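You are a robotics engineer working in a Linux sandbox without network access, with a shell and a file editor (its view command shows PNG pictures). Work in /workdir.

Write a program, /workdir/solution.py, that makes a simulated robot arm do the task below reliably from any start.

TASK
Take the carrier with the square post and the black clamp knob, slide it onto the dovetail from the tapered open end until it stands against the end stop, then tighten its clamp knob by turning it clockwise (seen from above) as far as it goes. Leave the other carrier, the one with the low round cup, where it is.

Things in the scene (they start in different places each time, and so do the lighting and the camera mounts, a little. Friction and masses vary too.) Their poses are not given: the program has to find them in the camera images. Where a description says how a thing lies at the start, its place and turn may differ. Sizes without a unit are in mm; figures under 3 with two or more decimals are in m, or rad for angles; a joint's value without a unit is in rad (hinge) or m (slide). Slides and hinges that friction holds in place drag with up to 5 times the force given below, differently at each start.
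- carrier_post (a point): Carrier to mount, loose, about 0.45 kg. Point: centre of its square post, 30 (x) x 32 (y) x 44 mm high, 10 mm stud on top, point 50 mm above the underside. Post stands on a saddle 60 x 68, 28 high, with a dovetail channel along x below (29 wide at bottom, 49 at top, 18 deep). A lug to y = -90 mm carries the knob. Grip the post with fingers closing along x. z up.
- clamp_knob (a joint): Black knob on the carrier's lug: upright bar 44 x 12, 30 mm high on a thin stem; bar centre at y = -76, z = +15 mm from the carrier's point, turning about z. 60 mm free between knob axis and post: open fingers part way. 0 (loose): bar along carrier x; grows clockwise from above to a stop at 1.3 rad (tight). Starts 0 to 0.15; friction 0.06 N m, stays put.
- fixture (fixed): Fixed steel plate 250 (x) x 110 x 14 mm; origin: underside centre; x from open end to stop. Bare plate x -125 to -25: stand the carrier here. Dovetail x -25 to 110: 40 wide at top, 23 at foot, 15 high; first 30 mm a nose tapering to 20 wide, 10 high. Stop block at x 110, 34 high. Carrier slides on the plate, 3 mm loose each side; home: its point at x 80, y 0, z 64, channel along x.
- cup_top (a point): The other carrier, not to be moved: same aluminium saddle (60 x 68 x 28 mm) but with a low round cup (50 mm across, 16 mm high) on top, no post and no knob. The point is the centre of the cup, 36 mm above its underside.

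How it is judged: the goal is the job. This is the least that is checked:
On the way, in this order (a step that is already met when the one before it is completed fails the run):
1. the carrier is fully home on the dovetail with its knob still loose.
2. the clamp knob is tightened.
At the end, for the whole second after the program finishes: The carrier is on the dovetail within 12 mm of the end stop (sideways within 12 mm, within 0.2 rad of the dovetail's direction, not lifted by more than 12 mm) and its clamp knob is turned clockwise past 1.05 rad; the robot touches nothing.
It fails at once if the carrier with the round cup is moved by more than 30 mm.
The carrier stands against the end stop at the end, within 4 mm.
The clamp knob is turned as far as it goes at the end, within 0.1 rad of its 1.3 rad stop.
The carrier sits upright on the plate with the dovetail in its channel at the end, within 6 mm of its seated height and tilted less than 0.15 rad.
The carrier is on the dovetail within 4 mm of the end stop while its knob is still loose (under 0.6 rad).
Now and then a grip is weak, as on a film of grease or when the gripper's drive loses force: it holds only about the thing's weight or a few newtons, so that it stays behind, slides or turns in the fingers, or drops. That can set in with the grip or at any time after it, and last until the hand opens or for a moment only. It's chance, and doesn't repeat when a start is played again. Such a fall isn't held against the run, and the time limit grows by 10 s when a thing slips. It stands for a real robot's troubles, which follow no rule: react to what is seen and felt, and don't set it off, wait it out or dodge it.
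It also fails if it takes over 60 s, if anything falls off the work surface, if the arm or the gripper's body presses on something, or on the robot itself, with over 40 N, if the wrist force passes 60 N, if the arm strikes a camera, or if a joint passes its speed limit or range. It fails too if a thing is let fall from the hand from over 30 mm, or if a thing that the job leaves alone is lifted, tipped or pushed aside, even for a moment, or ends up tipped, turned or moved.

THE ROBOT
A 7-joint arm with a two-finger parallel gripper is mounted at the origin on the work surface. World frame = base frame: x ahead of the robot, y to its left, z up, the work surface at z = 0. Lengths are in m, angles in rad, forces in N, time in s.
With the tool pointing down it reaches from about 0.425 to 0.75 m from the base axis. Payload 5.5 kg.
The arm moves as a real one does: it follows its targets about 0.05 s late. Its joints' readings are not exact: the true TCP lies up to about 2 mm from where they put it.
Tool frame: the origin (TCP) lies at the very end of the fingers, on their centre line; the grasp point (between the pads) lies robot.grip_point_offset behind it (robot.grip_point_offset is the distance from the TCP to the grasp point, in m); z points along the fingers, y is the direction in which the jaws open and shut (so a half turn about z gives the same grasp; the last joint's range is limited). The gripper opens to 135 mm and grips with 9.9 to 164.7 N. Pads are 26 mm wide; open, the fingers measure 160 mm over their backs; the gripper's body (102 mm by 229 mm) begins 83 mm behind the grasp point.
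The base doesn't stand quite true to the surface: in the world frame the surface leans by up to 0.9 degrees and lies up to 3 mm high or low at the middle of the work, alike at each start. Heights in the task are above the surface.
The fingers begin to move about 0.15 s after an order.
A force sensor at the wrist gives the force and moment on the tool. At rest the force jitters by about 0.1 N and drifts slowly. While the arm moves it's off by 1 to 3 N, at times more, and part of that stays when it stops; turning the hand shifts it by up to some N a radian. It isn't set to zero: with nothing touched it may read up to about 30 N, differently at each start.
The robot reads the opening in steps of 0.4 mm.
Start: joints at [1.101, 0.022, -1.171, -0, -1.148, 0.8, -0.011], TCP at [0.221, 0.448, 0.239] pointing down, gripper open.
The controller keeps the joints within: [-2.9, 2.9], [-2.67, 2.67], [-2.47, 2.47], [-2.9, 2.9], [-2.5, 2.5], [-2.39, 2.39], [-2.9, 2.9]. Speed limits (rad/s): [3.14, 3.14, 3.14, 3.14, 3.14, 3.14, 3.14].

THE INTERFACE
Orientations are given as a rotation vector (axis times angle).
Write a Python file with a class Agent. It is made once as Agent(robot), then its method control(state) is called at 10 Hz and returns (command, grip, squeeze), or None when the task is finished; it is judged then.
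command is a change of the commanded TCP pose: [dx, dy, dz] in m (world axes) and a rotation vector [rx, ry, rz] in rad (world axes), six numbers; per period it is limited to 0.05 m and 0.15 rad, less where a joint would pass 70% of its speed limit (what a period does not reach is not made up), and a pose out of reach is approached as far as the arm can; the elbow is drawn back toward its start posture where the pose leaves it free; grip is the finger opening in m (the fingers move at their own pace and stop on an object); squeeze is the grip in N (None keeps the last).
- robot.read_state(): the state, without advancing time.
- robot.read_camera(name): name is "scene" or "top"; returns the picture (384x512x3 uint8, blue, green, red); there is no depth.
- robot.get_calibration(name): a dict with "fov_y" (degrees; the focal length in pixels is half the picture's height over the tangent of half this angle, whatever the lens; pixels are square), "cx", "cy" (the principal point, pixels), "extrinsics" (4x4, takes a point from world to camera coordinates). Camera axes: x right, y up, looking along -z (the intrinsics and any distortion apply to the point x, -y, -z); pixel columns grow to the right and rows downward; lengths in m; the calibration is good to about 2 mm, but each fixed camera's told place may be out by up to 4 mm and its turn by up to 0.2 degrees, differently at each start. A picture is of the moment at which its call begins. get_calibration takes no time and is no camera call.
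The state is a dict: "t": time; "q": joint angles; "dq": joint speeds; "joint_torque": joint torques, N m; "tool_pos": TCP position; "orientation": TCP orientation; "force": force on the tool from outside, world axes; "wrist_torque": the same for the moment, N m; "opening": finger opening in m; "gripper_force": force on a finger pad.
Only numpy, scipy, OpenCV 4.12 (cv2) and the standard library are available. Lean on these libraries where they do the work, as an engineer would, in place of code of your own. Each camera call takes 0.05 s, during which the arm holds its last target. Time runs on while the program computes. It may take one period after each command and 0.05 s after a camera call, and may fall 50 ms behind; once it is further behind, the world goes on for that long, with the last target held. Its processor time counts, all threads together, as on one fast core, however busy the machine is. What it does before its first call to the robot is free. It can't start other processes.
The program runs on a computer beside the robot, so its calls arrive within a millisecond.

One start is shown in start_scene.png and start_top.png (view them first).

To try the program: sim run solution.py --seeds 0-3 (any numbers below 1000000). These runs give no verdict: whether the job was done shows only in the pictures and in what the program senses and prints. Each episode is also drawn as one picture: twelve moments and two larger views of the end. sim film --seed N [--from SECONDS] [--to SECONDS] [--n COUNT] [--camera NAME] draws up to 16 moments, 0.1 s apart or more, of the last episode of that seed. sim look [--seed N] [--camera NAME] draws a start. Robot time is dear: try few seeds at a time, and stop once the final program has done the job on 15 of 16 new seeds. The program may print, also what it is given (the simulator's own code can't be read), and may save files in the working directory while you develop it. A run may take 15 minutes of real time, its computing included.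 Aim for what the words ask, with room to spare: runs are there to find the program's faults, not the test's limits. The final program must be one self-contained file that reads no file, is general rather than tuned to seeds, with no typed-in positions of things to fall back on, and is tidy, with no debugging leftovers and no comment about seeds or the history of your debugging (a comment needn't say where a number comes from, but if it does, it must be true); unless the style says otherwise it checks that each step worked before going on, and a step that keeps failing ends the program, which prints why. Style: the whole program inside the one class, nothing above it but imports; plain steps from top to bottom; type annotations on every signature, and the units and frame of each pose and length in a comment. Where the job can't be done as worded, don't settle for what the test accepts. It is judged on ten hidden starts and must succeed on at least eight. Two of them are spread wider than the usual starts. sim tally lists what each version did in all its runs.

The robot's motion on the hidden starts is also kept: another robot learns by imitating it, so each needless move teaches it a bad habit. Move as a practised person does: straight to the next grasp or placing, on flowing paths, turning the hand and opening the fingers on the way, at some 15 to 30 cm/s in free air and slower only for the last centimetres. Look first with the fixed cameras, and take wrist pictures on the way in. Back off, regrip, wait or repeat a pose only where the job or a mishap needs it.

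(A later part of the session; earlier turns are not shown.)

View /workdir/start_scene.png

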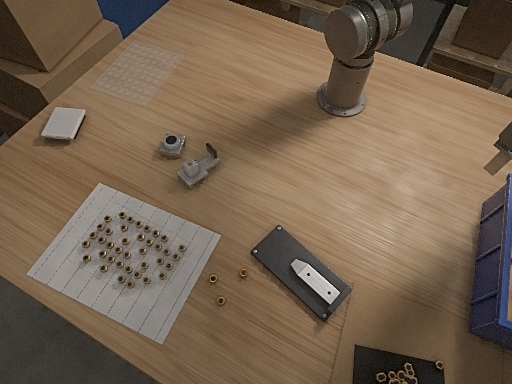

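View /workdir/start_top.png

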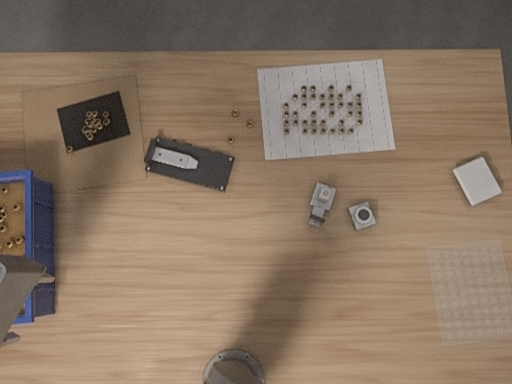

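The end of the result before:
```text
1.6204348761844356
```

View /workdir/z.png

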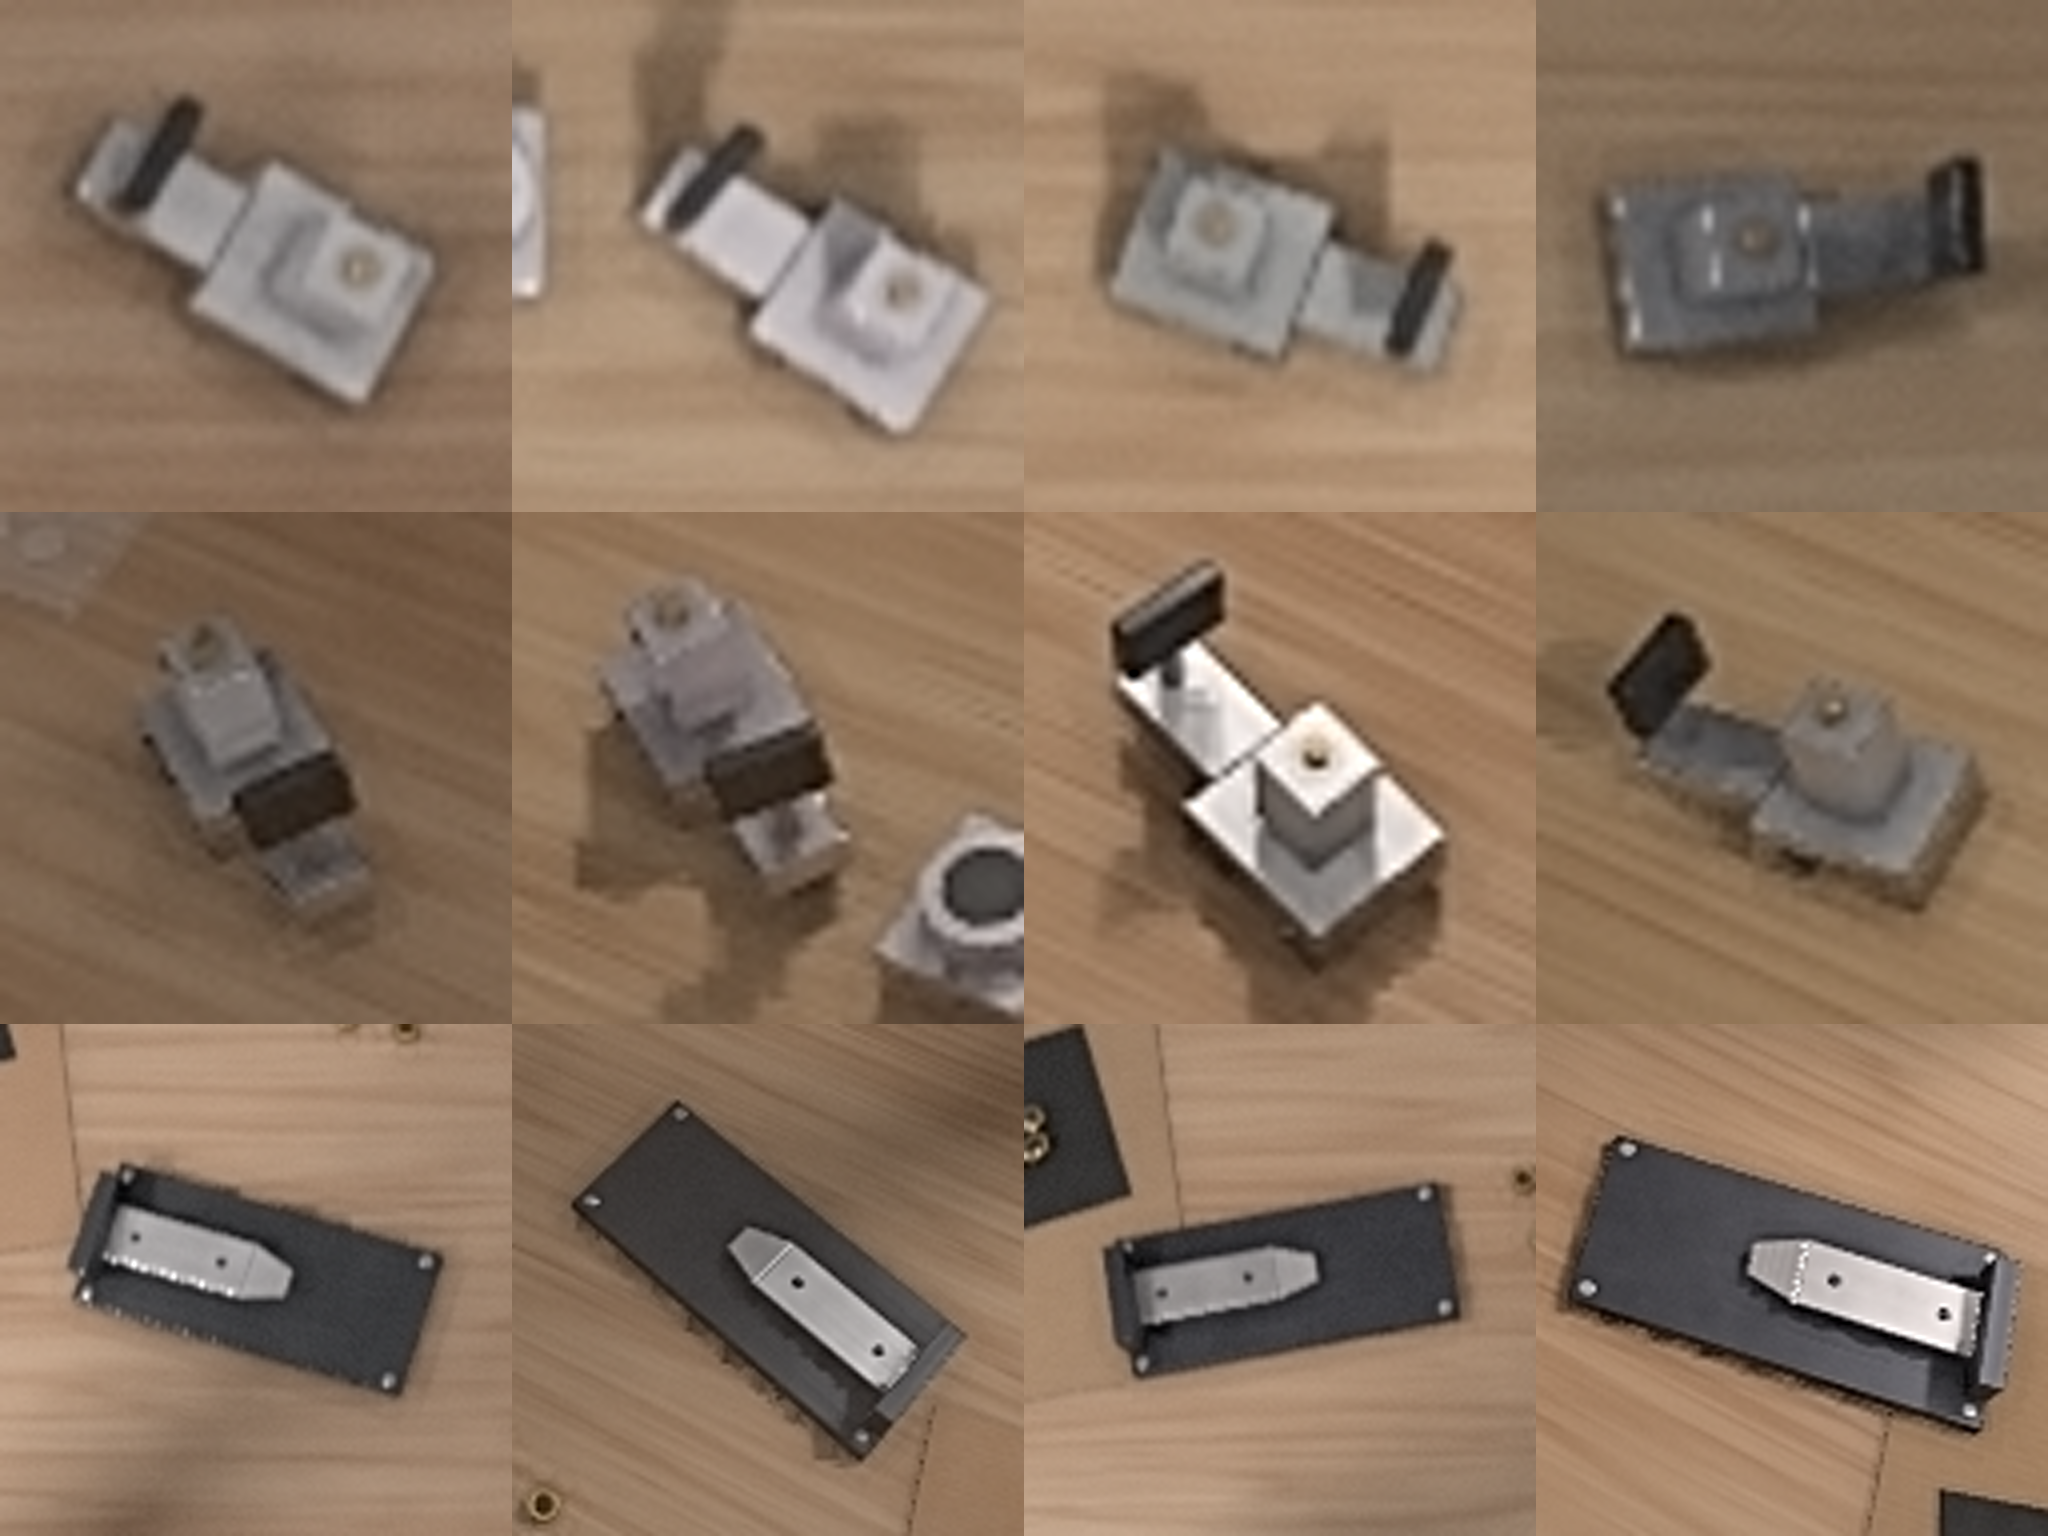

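```bash
cd /workdir; cat > kin.py <<'E'
import numpy as np, pickle
from scipy.spatial.transform import Rotation as R
class Agent:
    def __init__(s, robot):
        s.r=robot; s.g=s.run(); s.log=[]; s.ims=[]
    def go(s,p,yaw,n,grip):
        dp=(np.array(p)-s.p); dy=yaw-s.yaw
        w=np.diff((1-np.cos(np.linspace(0,np.pi,n+1)))/2)
        for k in w:
            s.p=s.p+dp*k; s.yaw+=dy*k
            yield np.r_[dp*k,0,0,dy*k],grip,30
        for i in range(3): yield np.zeros(6),grip,30
        st=s.st; y=R.from_rotvec(st['orientation']).as_matrix()[:,1]
        print(round(st['t'],1),s.p.round(3),round(s.yaw,2),st['tool_pos'].round(4),round(np.arctan2(y[1],y[0]),3),st['q'].round(2),st['force'].round(1),st['wrist_torque'].round(2),st['opening'])
        s.ims.append((st,s.r.read_camera('top'),s.r.read_camera('scene')))
    def run(s):
        s.p=s.st['tool_pos'].copy(); y=R.from_rotvec(s.st['orientation']).as_matrix()[:,1]; s.yaw=np.arctan2(y[1],y[0])
        yield from s.go([.48,.15,.2],1.57,15,.06)
        yield from s.go([.5,-.2,.14],1.2,15,.06)
        yield from s.go([.5,-.2,.14],1.2+2.7,32,.03)
        yield from s.go([.5,-.2,.14],1.2+3.2,12,.0)
        yield from s.go([.65,.2,.12],1.57,36,.06)
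        yield from s.go([.72,.24,.10],1.57,8,.06)
        yield from s.go([.76,.26,.10],1.57,8,.06)
        yield from s.go([.80,.28,.10],1.57,8,.06)
        yield from s.go([.40,0,.12],1.57,18,.06)
        yield from s.go([.34,0,.12],1.57,8,.06)
        pickle.dump((s.log,s.ims),open('/workdir/data/kin.pkl','wb'))
    def control(s, st):
        s.st=st
        c=next(s.g,None)
        s.log.append((st,s.p.copy(),s.yaw))
        return c
E
sim run kin.py --seeds 0; ls pics
```

```text
seed 0: ran (21.3 s)
  peaks (forces smoothed over 0.04 s; joint_speed as a share of its limit): {'wrist_N': 3.62, 'joint_speed': 0.55}
  printed:
    1.8 [0.48 0.15 0.2 ] 1.57 [0.48   0.1504 0.2005] 1.571 [ 0.29  0.02 -1.25  0.   -1.14  0.73  0.29] [  4.8   7.3 -13.2] [ 0.38 -0.19  0.03] 0.059943
    3.7 [ 0.5  -0.2   0.14] 1.2 [ 0.5    -0.1999  0.1406] 1.199 [-0.39  0.11 -1.29  0.   -1.07  0.67 -0.02] [  4.4   7.  -13.1] [ 0.37 -0.21 -0.01] 0.059943
    7.3 [ 0.5  -0.2   0.14] 3.9 [ 0.5    -0.1999  0.1405] -2.384 [-0.39  0.11 -1.29  0.   -1.07  0.67 -2.72] [  2.7   7.6 -13.1] [ 0.21 -0.01  0.05] 0.03016
    8.9 [ 0.5  -0.2   0.14] 4.4 [ 0.5191 -0.1302  0.1368] -1.994 [-0.17 -0.02 -1.53 -0.09 -0.62  1.01 -2.9 ] [  2.7   6.9 -13.1] [ 0.35 -0.06  0.03] 0.000377
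    12.9 [0.65 0.2  0.12] 1.57 [0.6687 0.2694 0.1169] 1.46 [ 0.31  0.61 -0.81  0.09 -0.71  1.01  0.44] [  5.    7.2 -12.9] [ 0.19 -0.24 -0.  ] 0.059943
    14.1 [0.72 0.24 0.1 ] 1.57 [0.7391 0.3101 0.0962] 1.46 [ 0.34  0.92 -0.43  0.09 -0.56  1.21  0.46] [  4.5   7.3 -12.6] [ 0.19 -0.23 -0.01] 0.059943
    15.3 [0.76 0.26 0.1 ] 1.57 [0.779  0.3297 0.0932] 1.459 [ 0.35  1.21 -0.09  0.09 -0.23  1.6   0.48] [  4.8   6.8 -13.3] [ 0.17 -0.23  0.  ] 0.059943
    16.5 [0.8  0.28 0.1 ] 1.57 [0.7954 0.3415 0.0904] 1.46 [ 0.36  1.31  0.    0.09 -0.    1.78  0.49] [  4.8   7.1 -13.2] [ 0.16 -0.17 -0.  ] 0.059943
    18.7 [ 0.4  -0.    0.12] 1.57 [0.3933 0.0613 0.1084] 1.459 [ 0.01 -0.4  -1.84  0.1  -0.96  0.73  0.13] [  4.4   7.1 -13.5] [ 0.16 -0.13  0.01] 0.059943
    19.9 [0.34 0.   0.12] 1.57 [0.3336 0.0609 0.1088] 1.46 [ 0.   -0.56 -1.92  0.1  -1.15  0.62  0.14] [  4.5   7.2 -13. ] [ 0.16 -0.16  0.  ] 0.059943
seed 0 drawn, picture: /workdir/pics/film_21_0.png
1 run
film_21_0.png
```

View /workdir/pics/film_21_0.png

```bash
cd /workdir; cat > a.py <<'E'
import pickle,numpy as np,cv2
np.set_printoptions(linewidth=200,suppress=True,precision=4)
log,ims=pickle.load(open('data/kin.pkl','rb'))
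for st,p,y in log[:60]: print(round(st['t'],2),p,(st['tool_pos']-p)*1000,st['force'].round(1),st['wrist_torque'].round(2),round(st['opening'],4))
cv2.imwrite('z.png',cv2.resize(np.vstack([np.hstack([ims[i][k] for i in (0,1,3)]) for k in (1,2)]),None,fx=1.3,fy=1.3,interpolation=cv2.INTER_CUBIC))
E
python3 a.py
```

View /workdir/z.png

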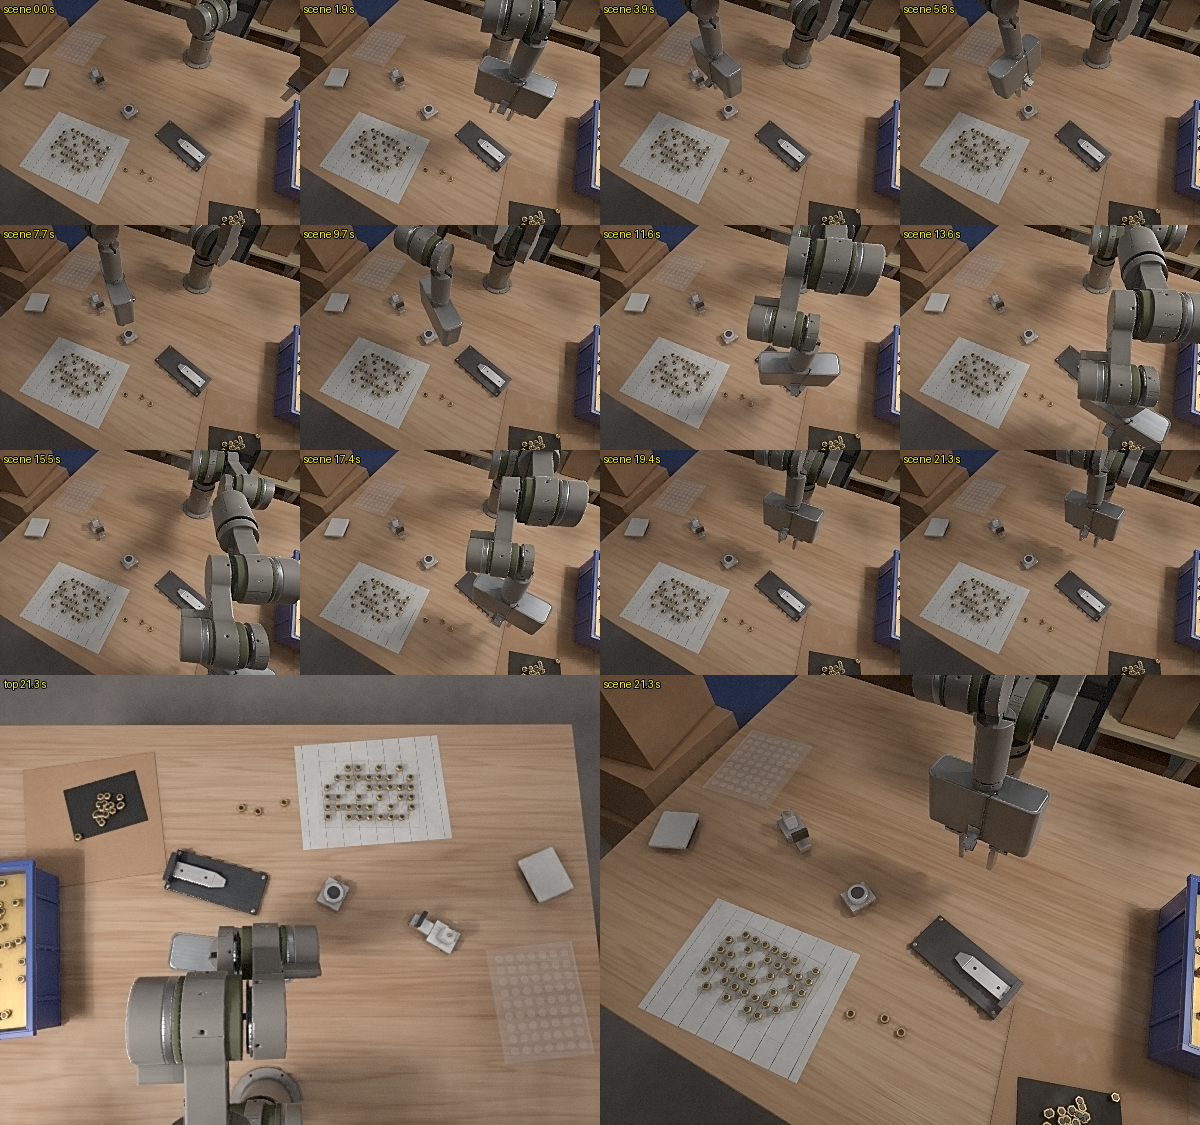

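```text
0.0 [0.2241 0.4447 0.2375] [-2.8272  3.2559  0.4148] [  4.1   7.7 -12.9] [ 0.34 -0.05  0.08] 0.1353
0.1 [0.2324 0.4351 0.2363] [-10.157   12.3721   1.6326] [  3.5   8.  -12. ] [ 0.38 -0.01  0.1 ] 0.1353
0.2 [0.246  0.4195 0.2343] [-17.9513  21.5912   2.8707] [  3.    8.9 -13. ] [0.41 0.01 0.08] 0.1308
0.3 [0.2641 0.3987 0.2317] [-24.5571  29.3323   3.9213] [  3.4   8.  -12.3] [ 0.37 -0.03  0.08] 0.1131
0.4 [0.2859 0.3735 0.2285] [-30.2023  35.9492   4.878 ] [  3.4   8.1 -12.3] [ 0.39 -0.07  0.07] 0.0935
0.5 [0.3106 0.345  0.2248] [-34.5395  41.1569   5.623 ] [  4.2   8.1 -12.5] [ 0.4  -0.08  0.08] 0.0731
0.6 [0.3371 0.3146 0.221 ] [-37.4165  44.6062   6.1291] [  3.6   7.8 -12.9] [ 0.41 -0.09  0.07] 0.0618
0.7 [0.3641 0.2834 0.217 ] [-38.6915  46.164    6.3798] [  3.7   7.9 -12.9] [ 0.42 -0.11  0.07] 0.0603
0.8 [0.3906 0.253  0.2131] [-38.4041  45.6635   6.3443] [  4.2   8.2 -13.6] [ 0.43 -0.14  0.06] 0.0599
0.9 [0.4153 0.2245 0.2095] [-37.8159  42.2475   7.7541] [  3.9   6.9 -12.8] [ 0.39 -0.12  0.06] 0.0599
1.0 [0.4372 0.1993 0.2063] [-36.4182  36.9056   7.0133] [  4.8   7.8 -13.4] [ 0.42 -0.16  0.04] 0.0599
1.1 [0.4553 0.1785 0.2036] [-32.5025  30.7579   4.2768] [  4.8   7.4 -13.8] [ 0.4  -0.17  0.04] 0.0599
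1.2 [0.4688 0.1629 0.2016] [-25.2013  24.1514   3.115 ] [  5.7   8.1 -13.5] [ 0.39 -0.2   0.03] 0.0599
1.3 [0.4772 0.1533 0.2004] [-16.3861  16.4447   2.0302] [  4.    7.  -13.2] [ 0.38 -0.19  0.03] 0.0599
1.4 [0.48 0.15 0.2 ] [-7.2472  7.7608  0.9378] [  5.3   8.1 -13.6] [ 0.39 -0.23  0.02] 0.0599
1.5 [0.48 0.15 0.2 ] [-1.8317  1.5617  0.3682] [  5.1   7.3 -13.2] [ 0.36 -0.21  0.03] 0.0599
1.6 [0.48 0.15 0.2 ] [-0.342   0.2589  0.3573] [  4.7   7.3 -13.2] [ 0.37 -0.19  0.03] 0.0599
1.7 [0.48 0.15 0.2 ] [-0.2071  0.3041  0.507 ] [  4.7   7.2 -13.1] [ 0.39 -0.18  0.02] 0.0599
1.8 [0.4802 0.1462 0.1993] [-0.2348  4.1821  1.1936] [  4.8   7.3 -13.2] [ 0.38 -0.19  0.03] 0.0599
2.0 [0.4809 0.1349 0.1974] [-0.2467 13.8184  3.1233] [  4.8   7.6 -13.1] [ 0.43 -0.19  0.03] 0.0599
2.1 [0.4819 0.1166 0.1943] [-0.0101 24.4818  5.2674] [  4.7   7.6 -12.8] [ 0.44 -0.21  0.02] 0.0599
2.2 [0.4833 0.0921 0.1901] [-0.818  33.5038  6.2676] [  4.2   7.5 -12.9] [ 0.44 -0.22  0.02] 0.0599
2.3 [0.485  0.0625 0.185 ] [-1.0226 41.2954  7.5731] [  4.8   8.3 -12.5] [ 0.42 -0.21  0.02] 0.0599
2.4 [0.4869 0.0291 0.1793] [-1.3855 47.2882  8.6404] [  5.    7.4 -13.6] [ 0.41 -0.22  0.03] 0.0599
2.5 [ 0.489  -0.0067  0.1731] [-1.5778 51.2558  9.3747] [  4.8   7.3 -13.4] [ 0.41 -0.26  0.02] 0.0599
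2.6 [ 0.491  -0.0433  0.1669] [-2.6161 52.9859  9.8464] [  4.9   6.4 -13.5] [ 0.39 -0.27  0.01] 0.0599
2.7 [ 0.4931 -0.0791  0.1607] [-4.4607 52.5948 12.1987] [  4.1   7.8 -13.3] [ 0.39 -0.15  0.01] 0.0599
2.8 [ 0.495  -0.1125  0.155 ] [-4.2888 49.9444 12.6071] [  6.    6.8 -13.6] [ 0.37 -0.28  0.01] 0.0599
2.9 [ 0.4967 -0.1421  0.1499] [-6.3834 45.5814  9.1073] [  5.3   6.4 -13.5] [ 0.37 -0.24  0.  ] 0.0599
3.0 [ 0.4981 -0.1666  0.1457] [-6.8943 39.1141  6.6729] [  4.4   5.6 -13.1] [ 0.36 -0.25  0.  ] 0.0599
3.1 [ 0.4991 -0.1849  0.1426] [-5.4573 30.4314  5.1091] [  5.5   7.4 -12.8] [ 0.34 -0.25 -0.  ] 0.0599
3.2 [ 0.4998 -0.1962  0.1407] [-3.6615 20.2282  3.3768] [  4.5   6.2 -13.2] [ 0.33 -0.24 -0.01] 0.0599
3.3 [ 0.5  -0.2   0.14] [-1.7074  9.0776  1.5788] [  4.7   6.3 -13.6] [ 0.33 -0.22 -0.01] 0.0599
3.4 [ 0.5  -0.2   0.14] [-0.0309  1.4938  0.4928] [  4.5   6.3 -12.9] [ 0.32 -0.22 -0.01] 0.0599
3.5 [ 0.5  -0.2   0.14] [ 0.5322 -0.0977  0.386 ] [  5.1   7.2 -13.1] [ 0.38 -0.28 -0.01] 0.0599
3.6 [ 0.5  -0.2   0.14] [-0.0321  0.127   0.5554] [  4.2   7.1 -13.1] [ 0.37 -0.2  -0.01] 0.0599
3.7 [ 0.5  -0.2   0.14] [0.0279 0.0973 0.5848] [  4.4   7.  -13.1] [ 0.37 -0.21 -0.01] 0.0599
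3.9 [ 0.5  -0.2   0.14] [-0.0065  0.1146  0.5401] [  4.5   6.8 -13.3] [ 0.36 -0.21 -0.01] 0.0599
4.0 [ 0.5  -0.2   0.14] [-0.012   0.1171  0.5288] [  4.1   7.3 -13. ] [ 0.37 -0.21 -0.01] 0.0558
4.1 [ 0.5  -0.2   0.14] [-0.0103  0.1173  0.5243] [  4.7   6.9 -13. ] [ 0.37 -0.21 -0.  ] 0.0381
4.2 [ 0.5  -0.2   0.14] [-0.0107  0.1151  0.5235] [  5.    6.9 -12.8] [ 0.38 -0.22 -0.  ] 0.0309
4.3 [ 0.5  -0.2   0.14] [-0.0088  0.1129  0.5248] [  5.1   6.8 -13.2] [ 0.38 -0.22  0.01] 0.0302
4.4 [ 0.5  -0.2   0.14] [-0.008   0.1141  0.522 ] [  4.3   7.1 -13.3] [ 0.38 -0.2   0.  ] 0.0302
4.5 [ 0.5  -0.2   0.14] [-0.007   0.1139  0.5231] [  4.9   7.  -13. ] [ 0.37 -0.19  0.02] 0.0302
4.6 [ 0.5  -0.2   0.14] [-0.0036  0.1139  0.5259] [  4.9   7.4 -13. ] [ 0.38 -0.18  0.02] 0.0302
4.7 [ 0.5  -0.2   0.14] [-0.0003  0.1079  0.5291] [  4.6   7.  -12.7] [ 0.39 -0.17  0.03] 0.0302
4.8 [ 0.5  -0.2   0.14] [-0.0009  0.1105  0.5262] [  4.4   7.2 -13.4] [ 0.39 -0.15  0.04] 0.0302
4.9 [ 0.5  -0.2   0.14] [0.0011 0.1132 0.5266] [  4.8   7.3 -12.9] [ 0.4  -0.14  0.05] 0.0302
5.0 [ 0.5  -0.2   0.14] [0.0026 0.1089 0.5295] [  4.7   7.2 -13.2] [ 0.39 -0.11  0.04] 0.0302
5.1 [ 0.5  -0.2   0.14] [0.0049 0.1106 0.5293] [  3.7   7.7 -13.5] [ 0.39 -0.1   0.06] 0.0302
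5.2 [ 0.5  -0.2   0.14] [0.0064 0.1072 0.5298] [  4.3   7.1 -13.4] [ 0.39 -0.09  0.07] 0.0302
5.3 [ 0.5  -0.2   0.14] [0.008  0.1088 0.5321] [  4.9   7.7 -13.5] [ 0.39 -0.09  0.08] 0.0302
5.4 [ 0.5  -0.2   0.14] [0.0074 0.1074 0.5315] [  3.9   8.2 -13.8] [ 0.37 -0.05  0.07] 0.0302
5.5 [ 0.5  -0.2   0.14] [0.0082 0.1093 0.5327] [  3.7   7.5 -13.1] [ 0.37 -0.05  0.08] 0.0302
5.6 [ 0.5  -0.2   0.14] [0.0137 0.1058 0.5353] [  3.6   8.2 -12.7] [ 0.36 -0.03  0.09] 0.0302
5.7 [ 0.5  -0.2   0.14] [0.0122 0.1078 0.5348] [  3.9   7.6 -12.9] [ 0.32 -0.02  0.08] 0.0302
5.8 [ 0.5  -0.2   0.14] [0.0145 0.1085 0.5334] [  3.8   8.  -13. ] [ 0.33 -0.    0.09] 0.0302
5.9 [ 0.5  -0.2   0.14] [0.0138 0.1093 0.5355] [  3.5   6.9 -12.5] [ 0.29 -0.01  0.08] 0.0302
6.0 [ 0.5  -0.2   0.14] [0.0161 0.1036 0.5371] [  4.1   8.4 -12.7] [ 0.3  -0.    0.09] 0.0302
6.1 [ 0.5  -0.2   0.14] [0.0149 0.1048 0.5343] [  3.5   8.4 -13. ] [0.28 0.   0.08] 0.0302
```

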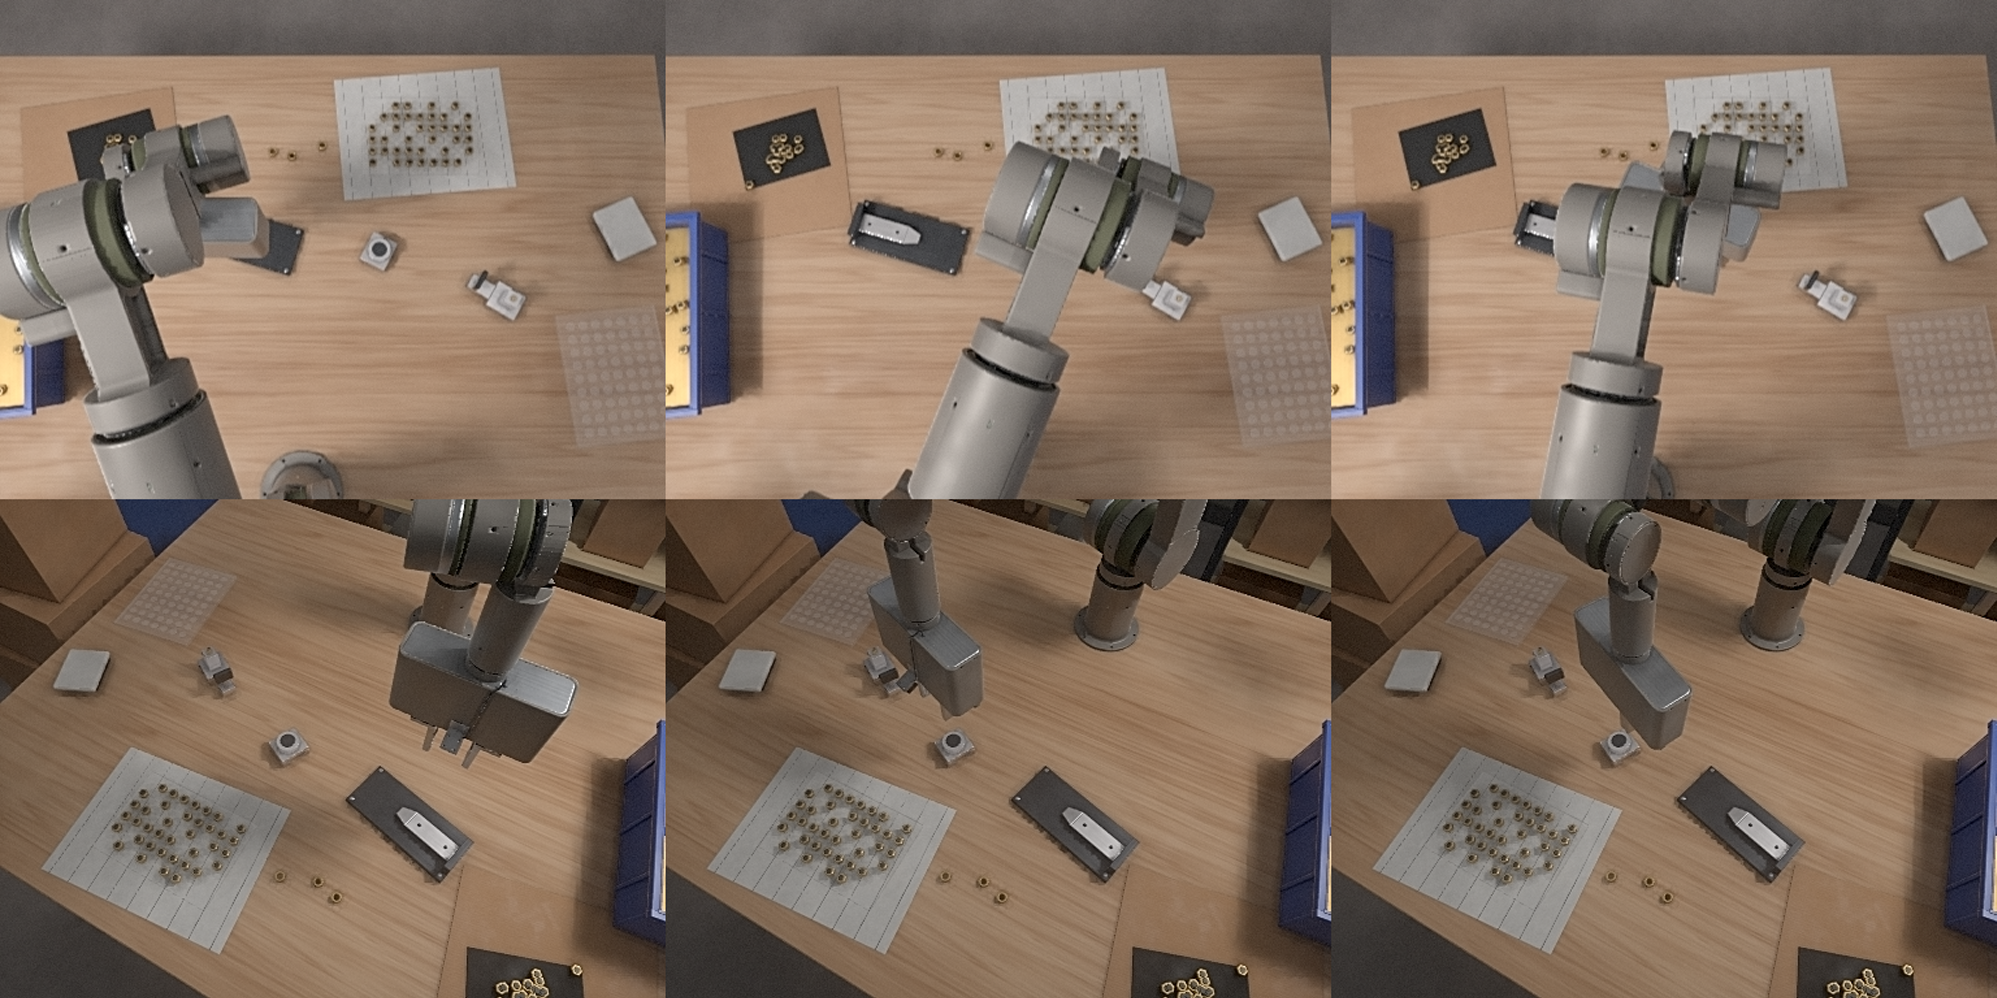

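```bash
cd /workdir; cat > per.py <<'E'
import pickle,cv2,numpy as np,time,itertools
from scipy.optimize import minimize
from scipy.ndimage import map_coordinates
np.set_printoptions(linewidth=200,suppress=True,precision=4)
def view(im,cal):
    f=im.shape[0]/2/np.tan(np.radians(cal['fov_y'])/2)
    K=np.array([[f,0,cal['cx']],[0,f,cal['cy']],[0,0,1]])
    E=np.array(cal['extrinsics'])
    P=K@np.diag([1,-1,-1])@E[:3]
    L=np.log(im.astype(np.float32)+10)
    b=L.mean(2); c=L[...,2]-L[...,0]
    wood=np.median(c[::4,::4]); 
    bs=cv2.GaussianBlur(b,(0,0),.8); cs=cv2.GaussianBlur(c,(0,0),.8)
    grey=cs<wood*0.55
    dark=bs<np.median(b[::4,::4])-0.5
    def J(s):
        ch=cv2.GaussianBlur(np.dstack([b,2*c]),(0,0),s)
        gx=cv2.Sobel(ch,-1,1,0,scale=s/8); gy=cv2.Sobel(ch,-1,0,1,scale=s/8)
        t=np.sqrt((gx*gx+gy*gy).sum(2))
        return np.dstack([(gx*gx-gy*gy).sum(2),2*(gx*gy).sum(2)])/(t*(t+.08)+1e-6)[...,None]
    return dict(P=P,eye=np.linalg.inv(E)[:3,3],im=im,grey=grey,dark=dark,b=bs,c=cs/wood,J={s:J(s) for s in (.7,1.3)})
def load(i):
    d=pickle.load(open(f'data/s{i}.pkl','rb'))
    return [view(d[n][0],d[n+'_cal']) for n in ('top','scene')]
if __name__=='__main__':
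    rows=[]
    for i in (0,3,5,6,9,10):
        V=load(i)
        rows.append(np.hstack([np.dstack([v['grey']*255,v['grey']*255,v['dark']*255]).astype(np.uint8) for v in V]))
    cv2.imwrite('z.png',np.hstack([np.vstack(rows[:3]),np.vstack(rows[3:])]))
E
python3 per.py
```

View /workdir/z.png

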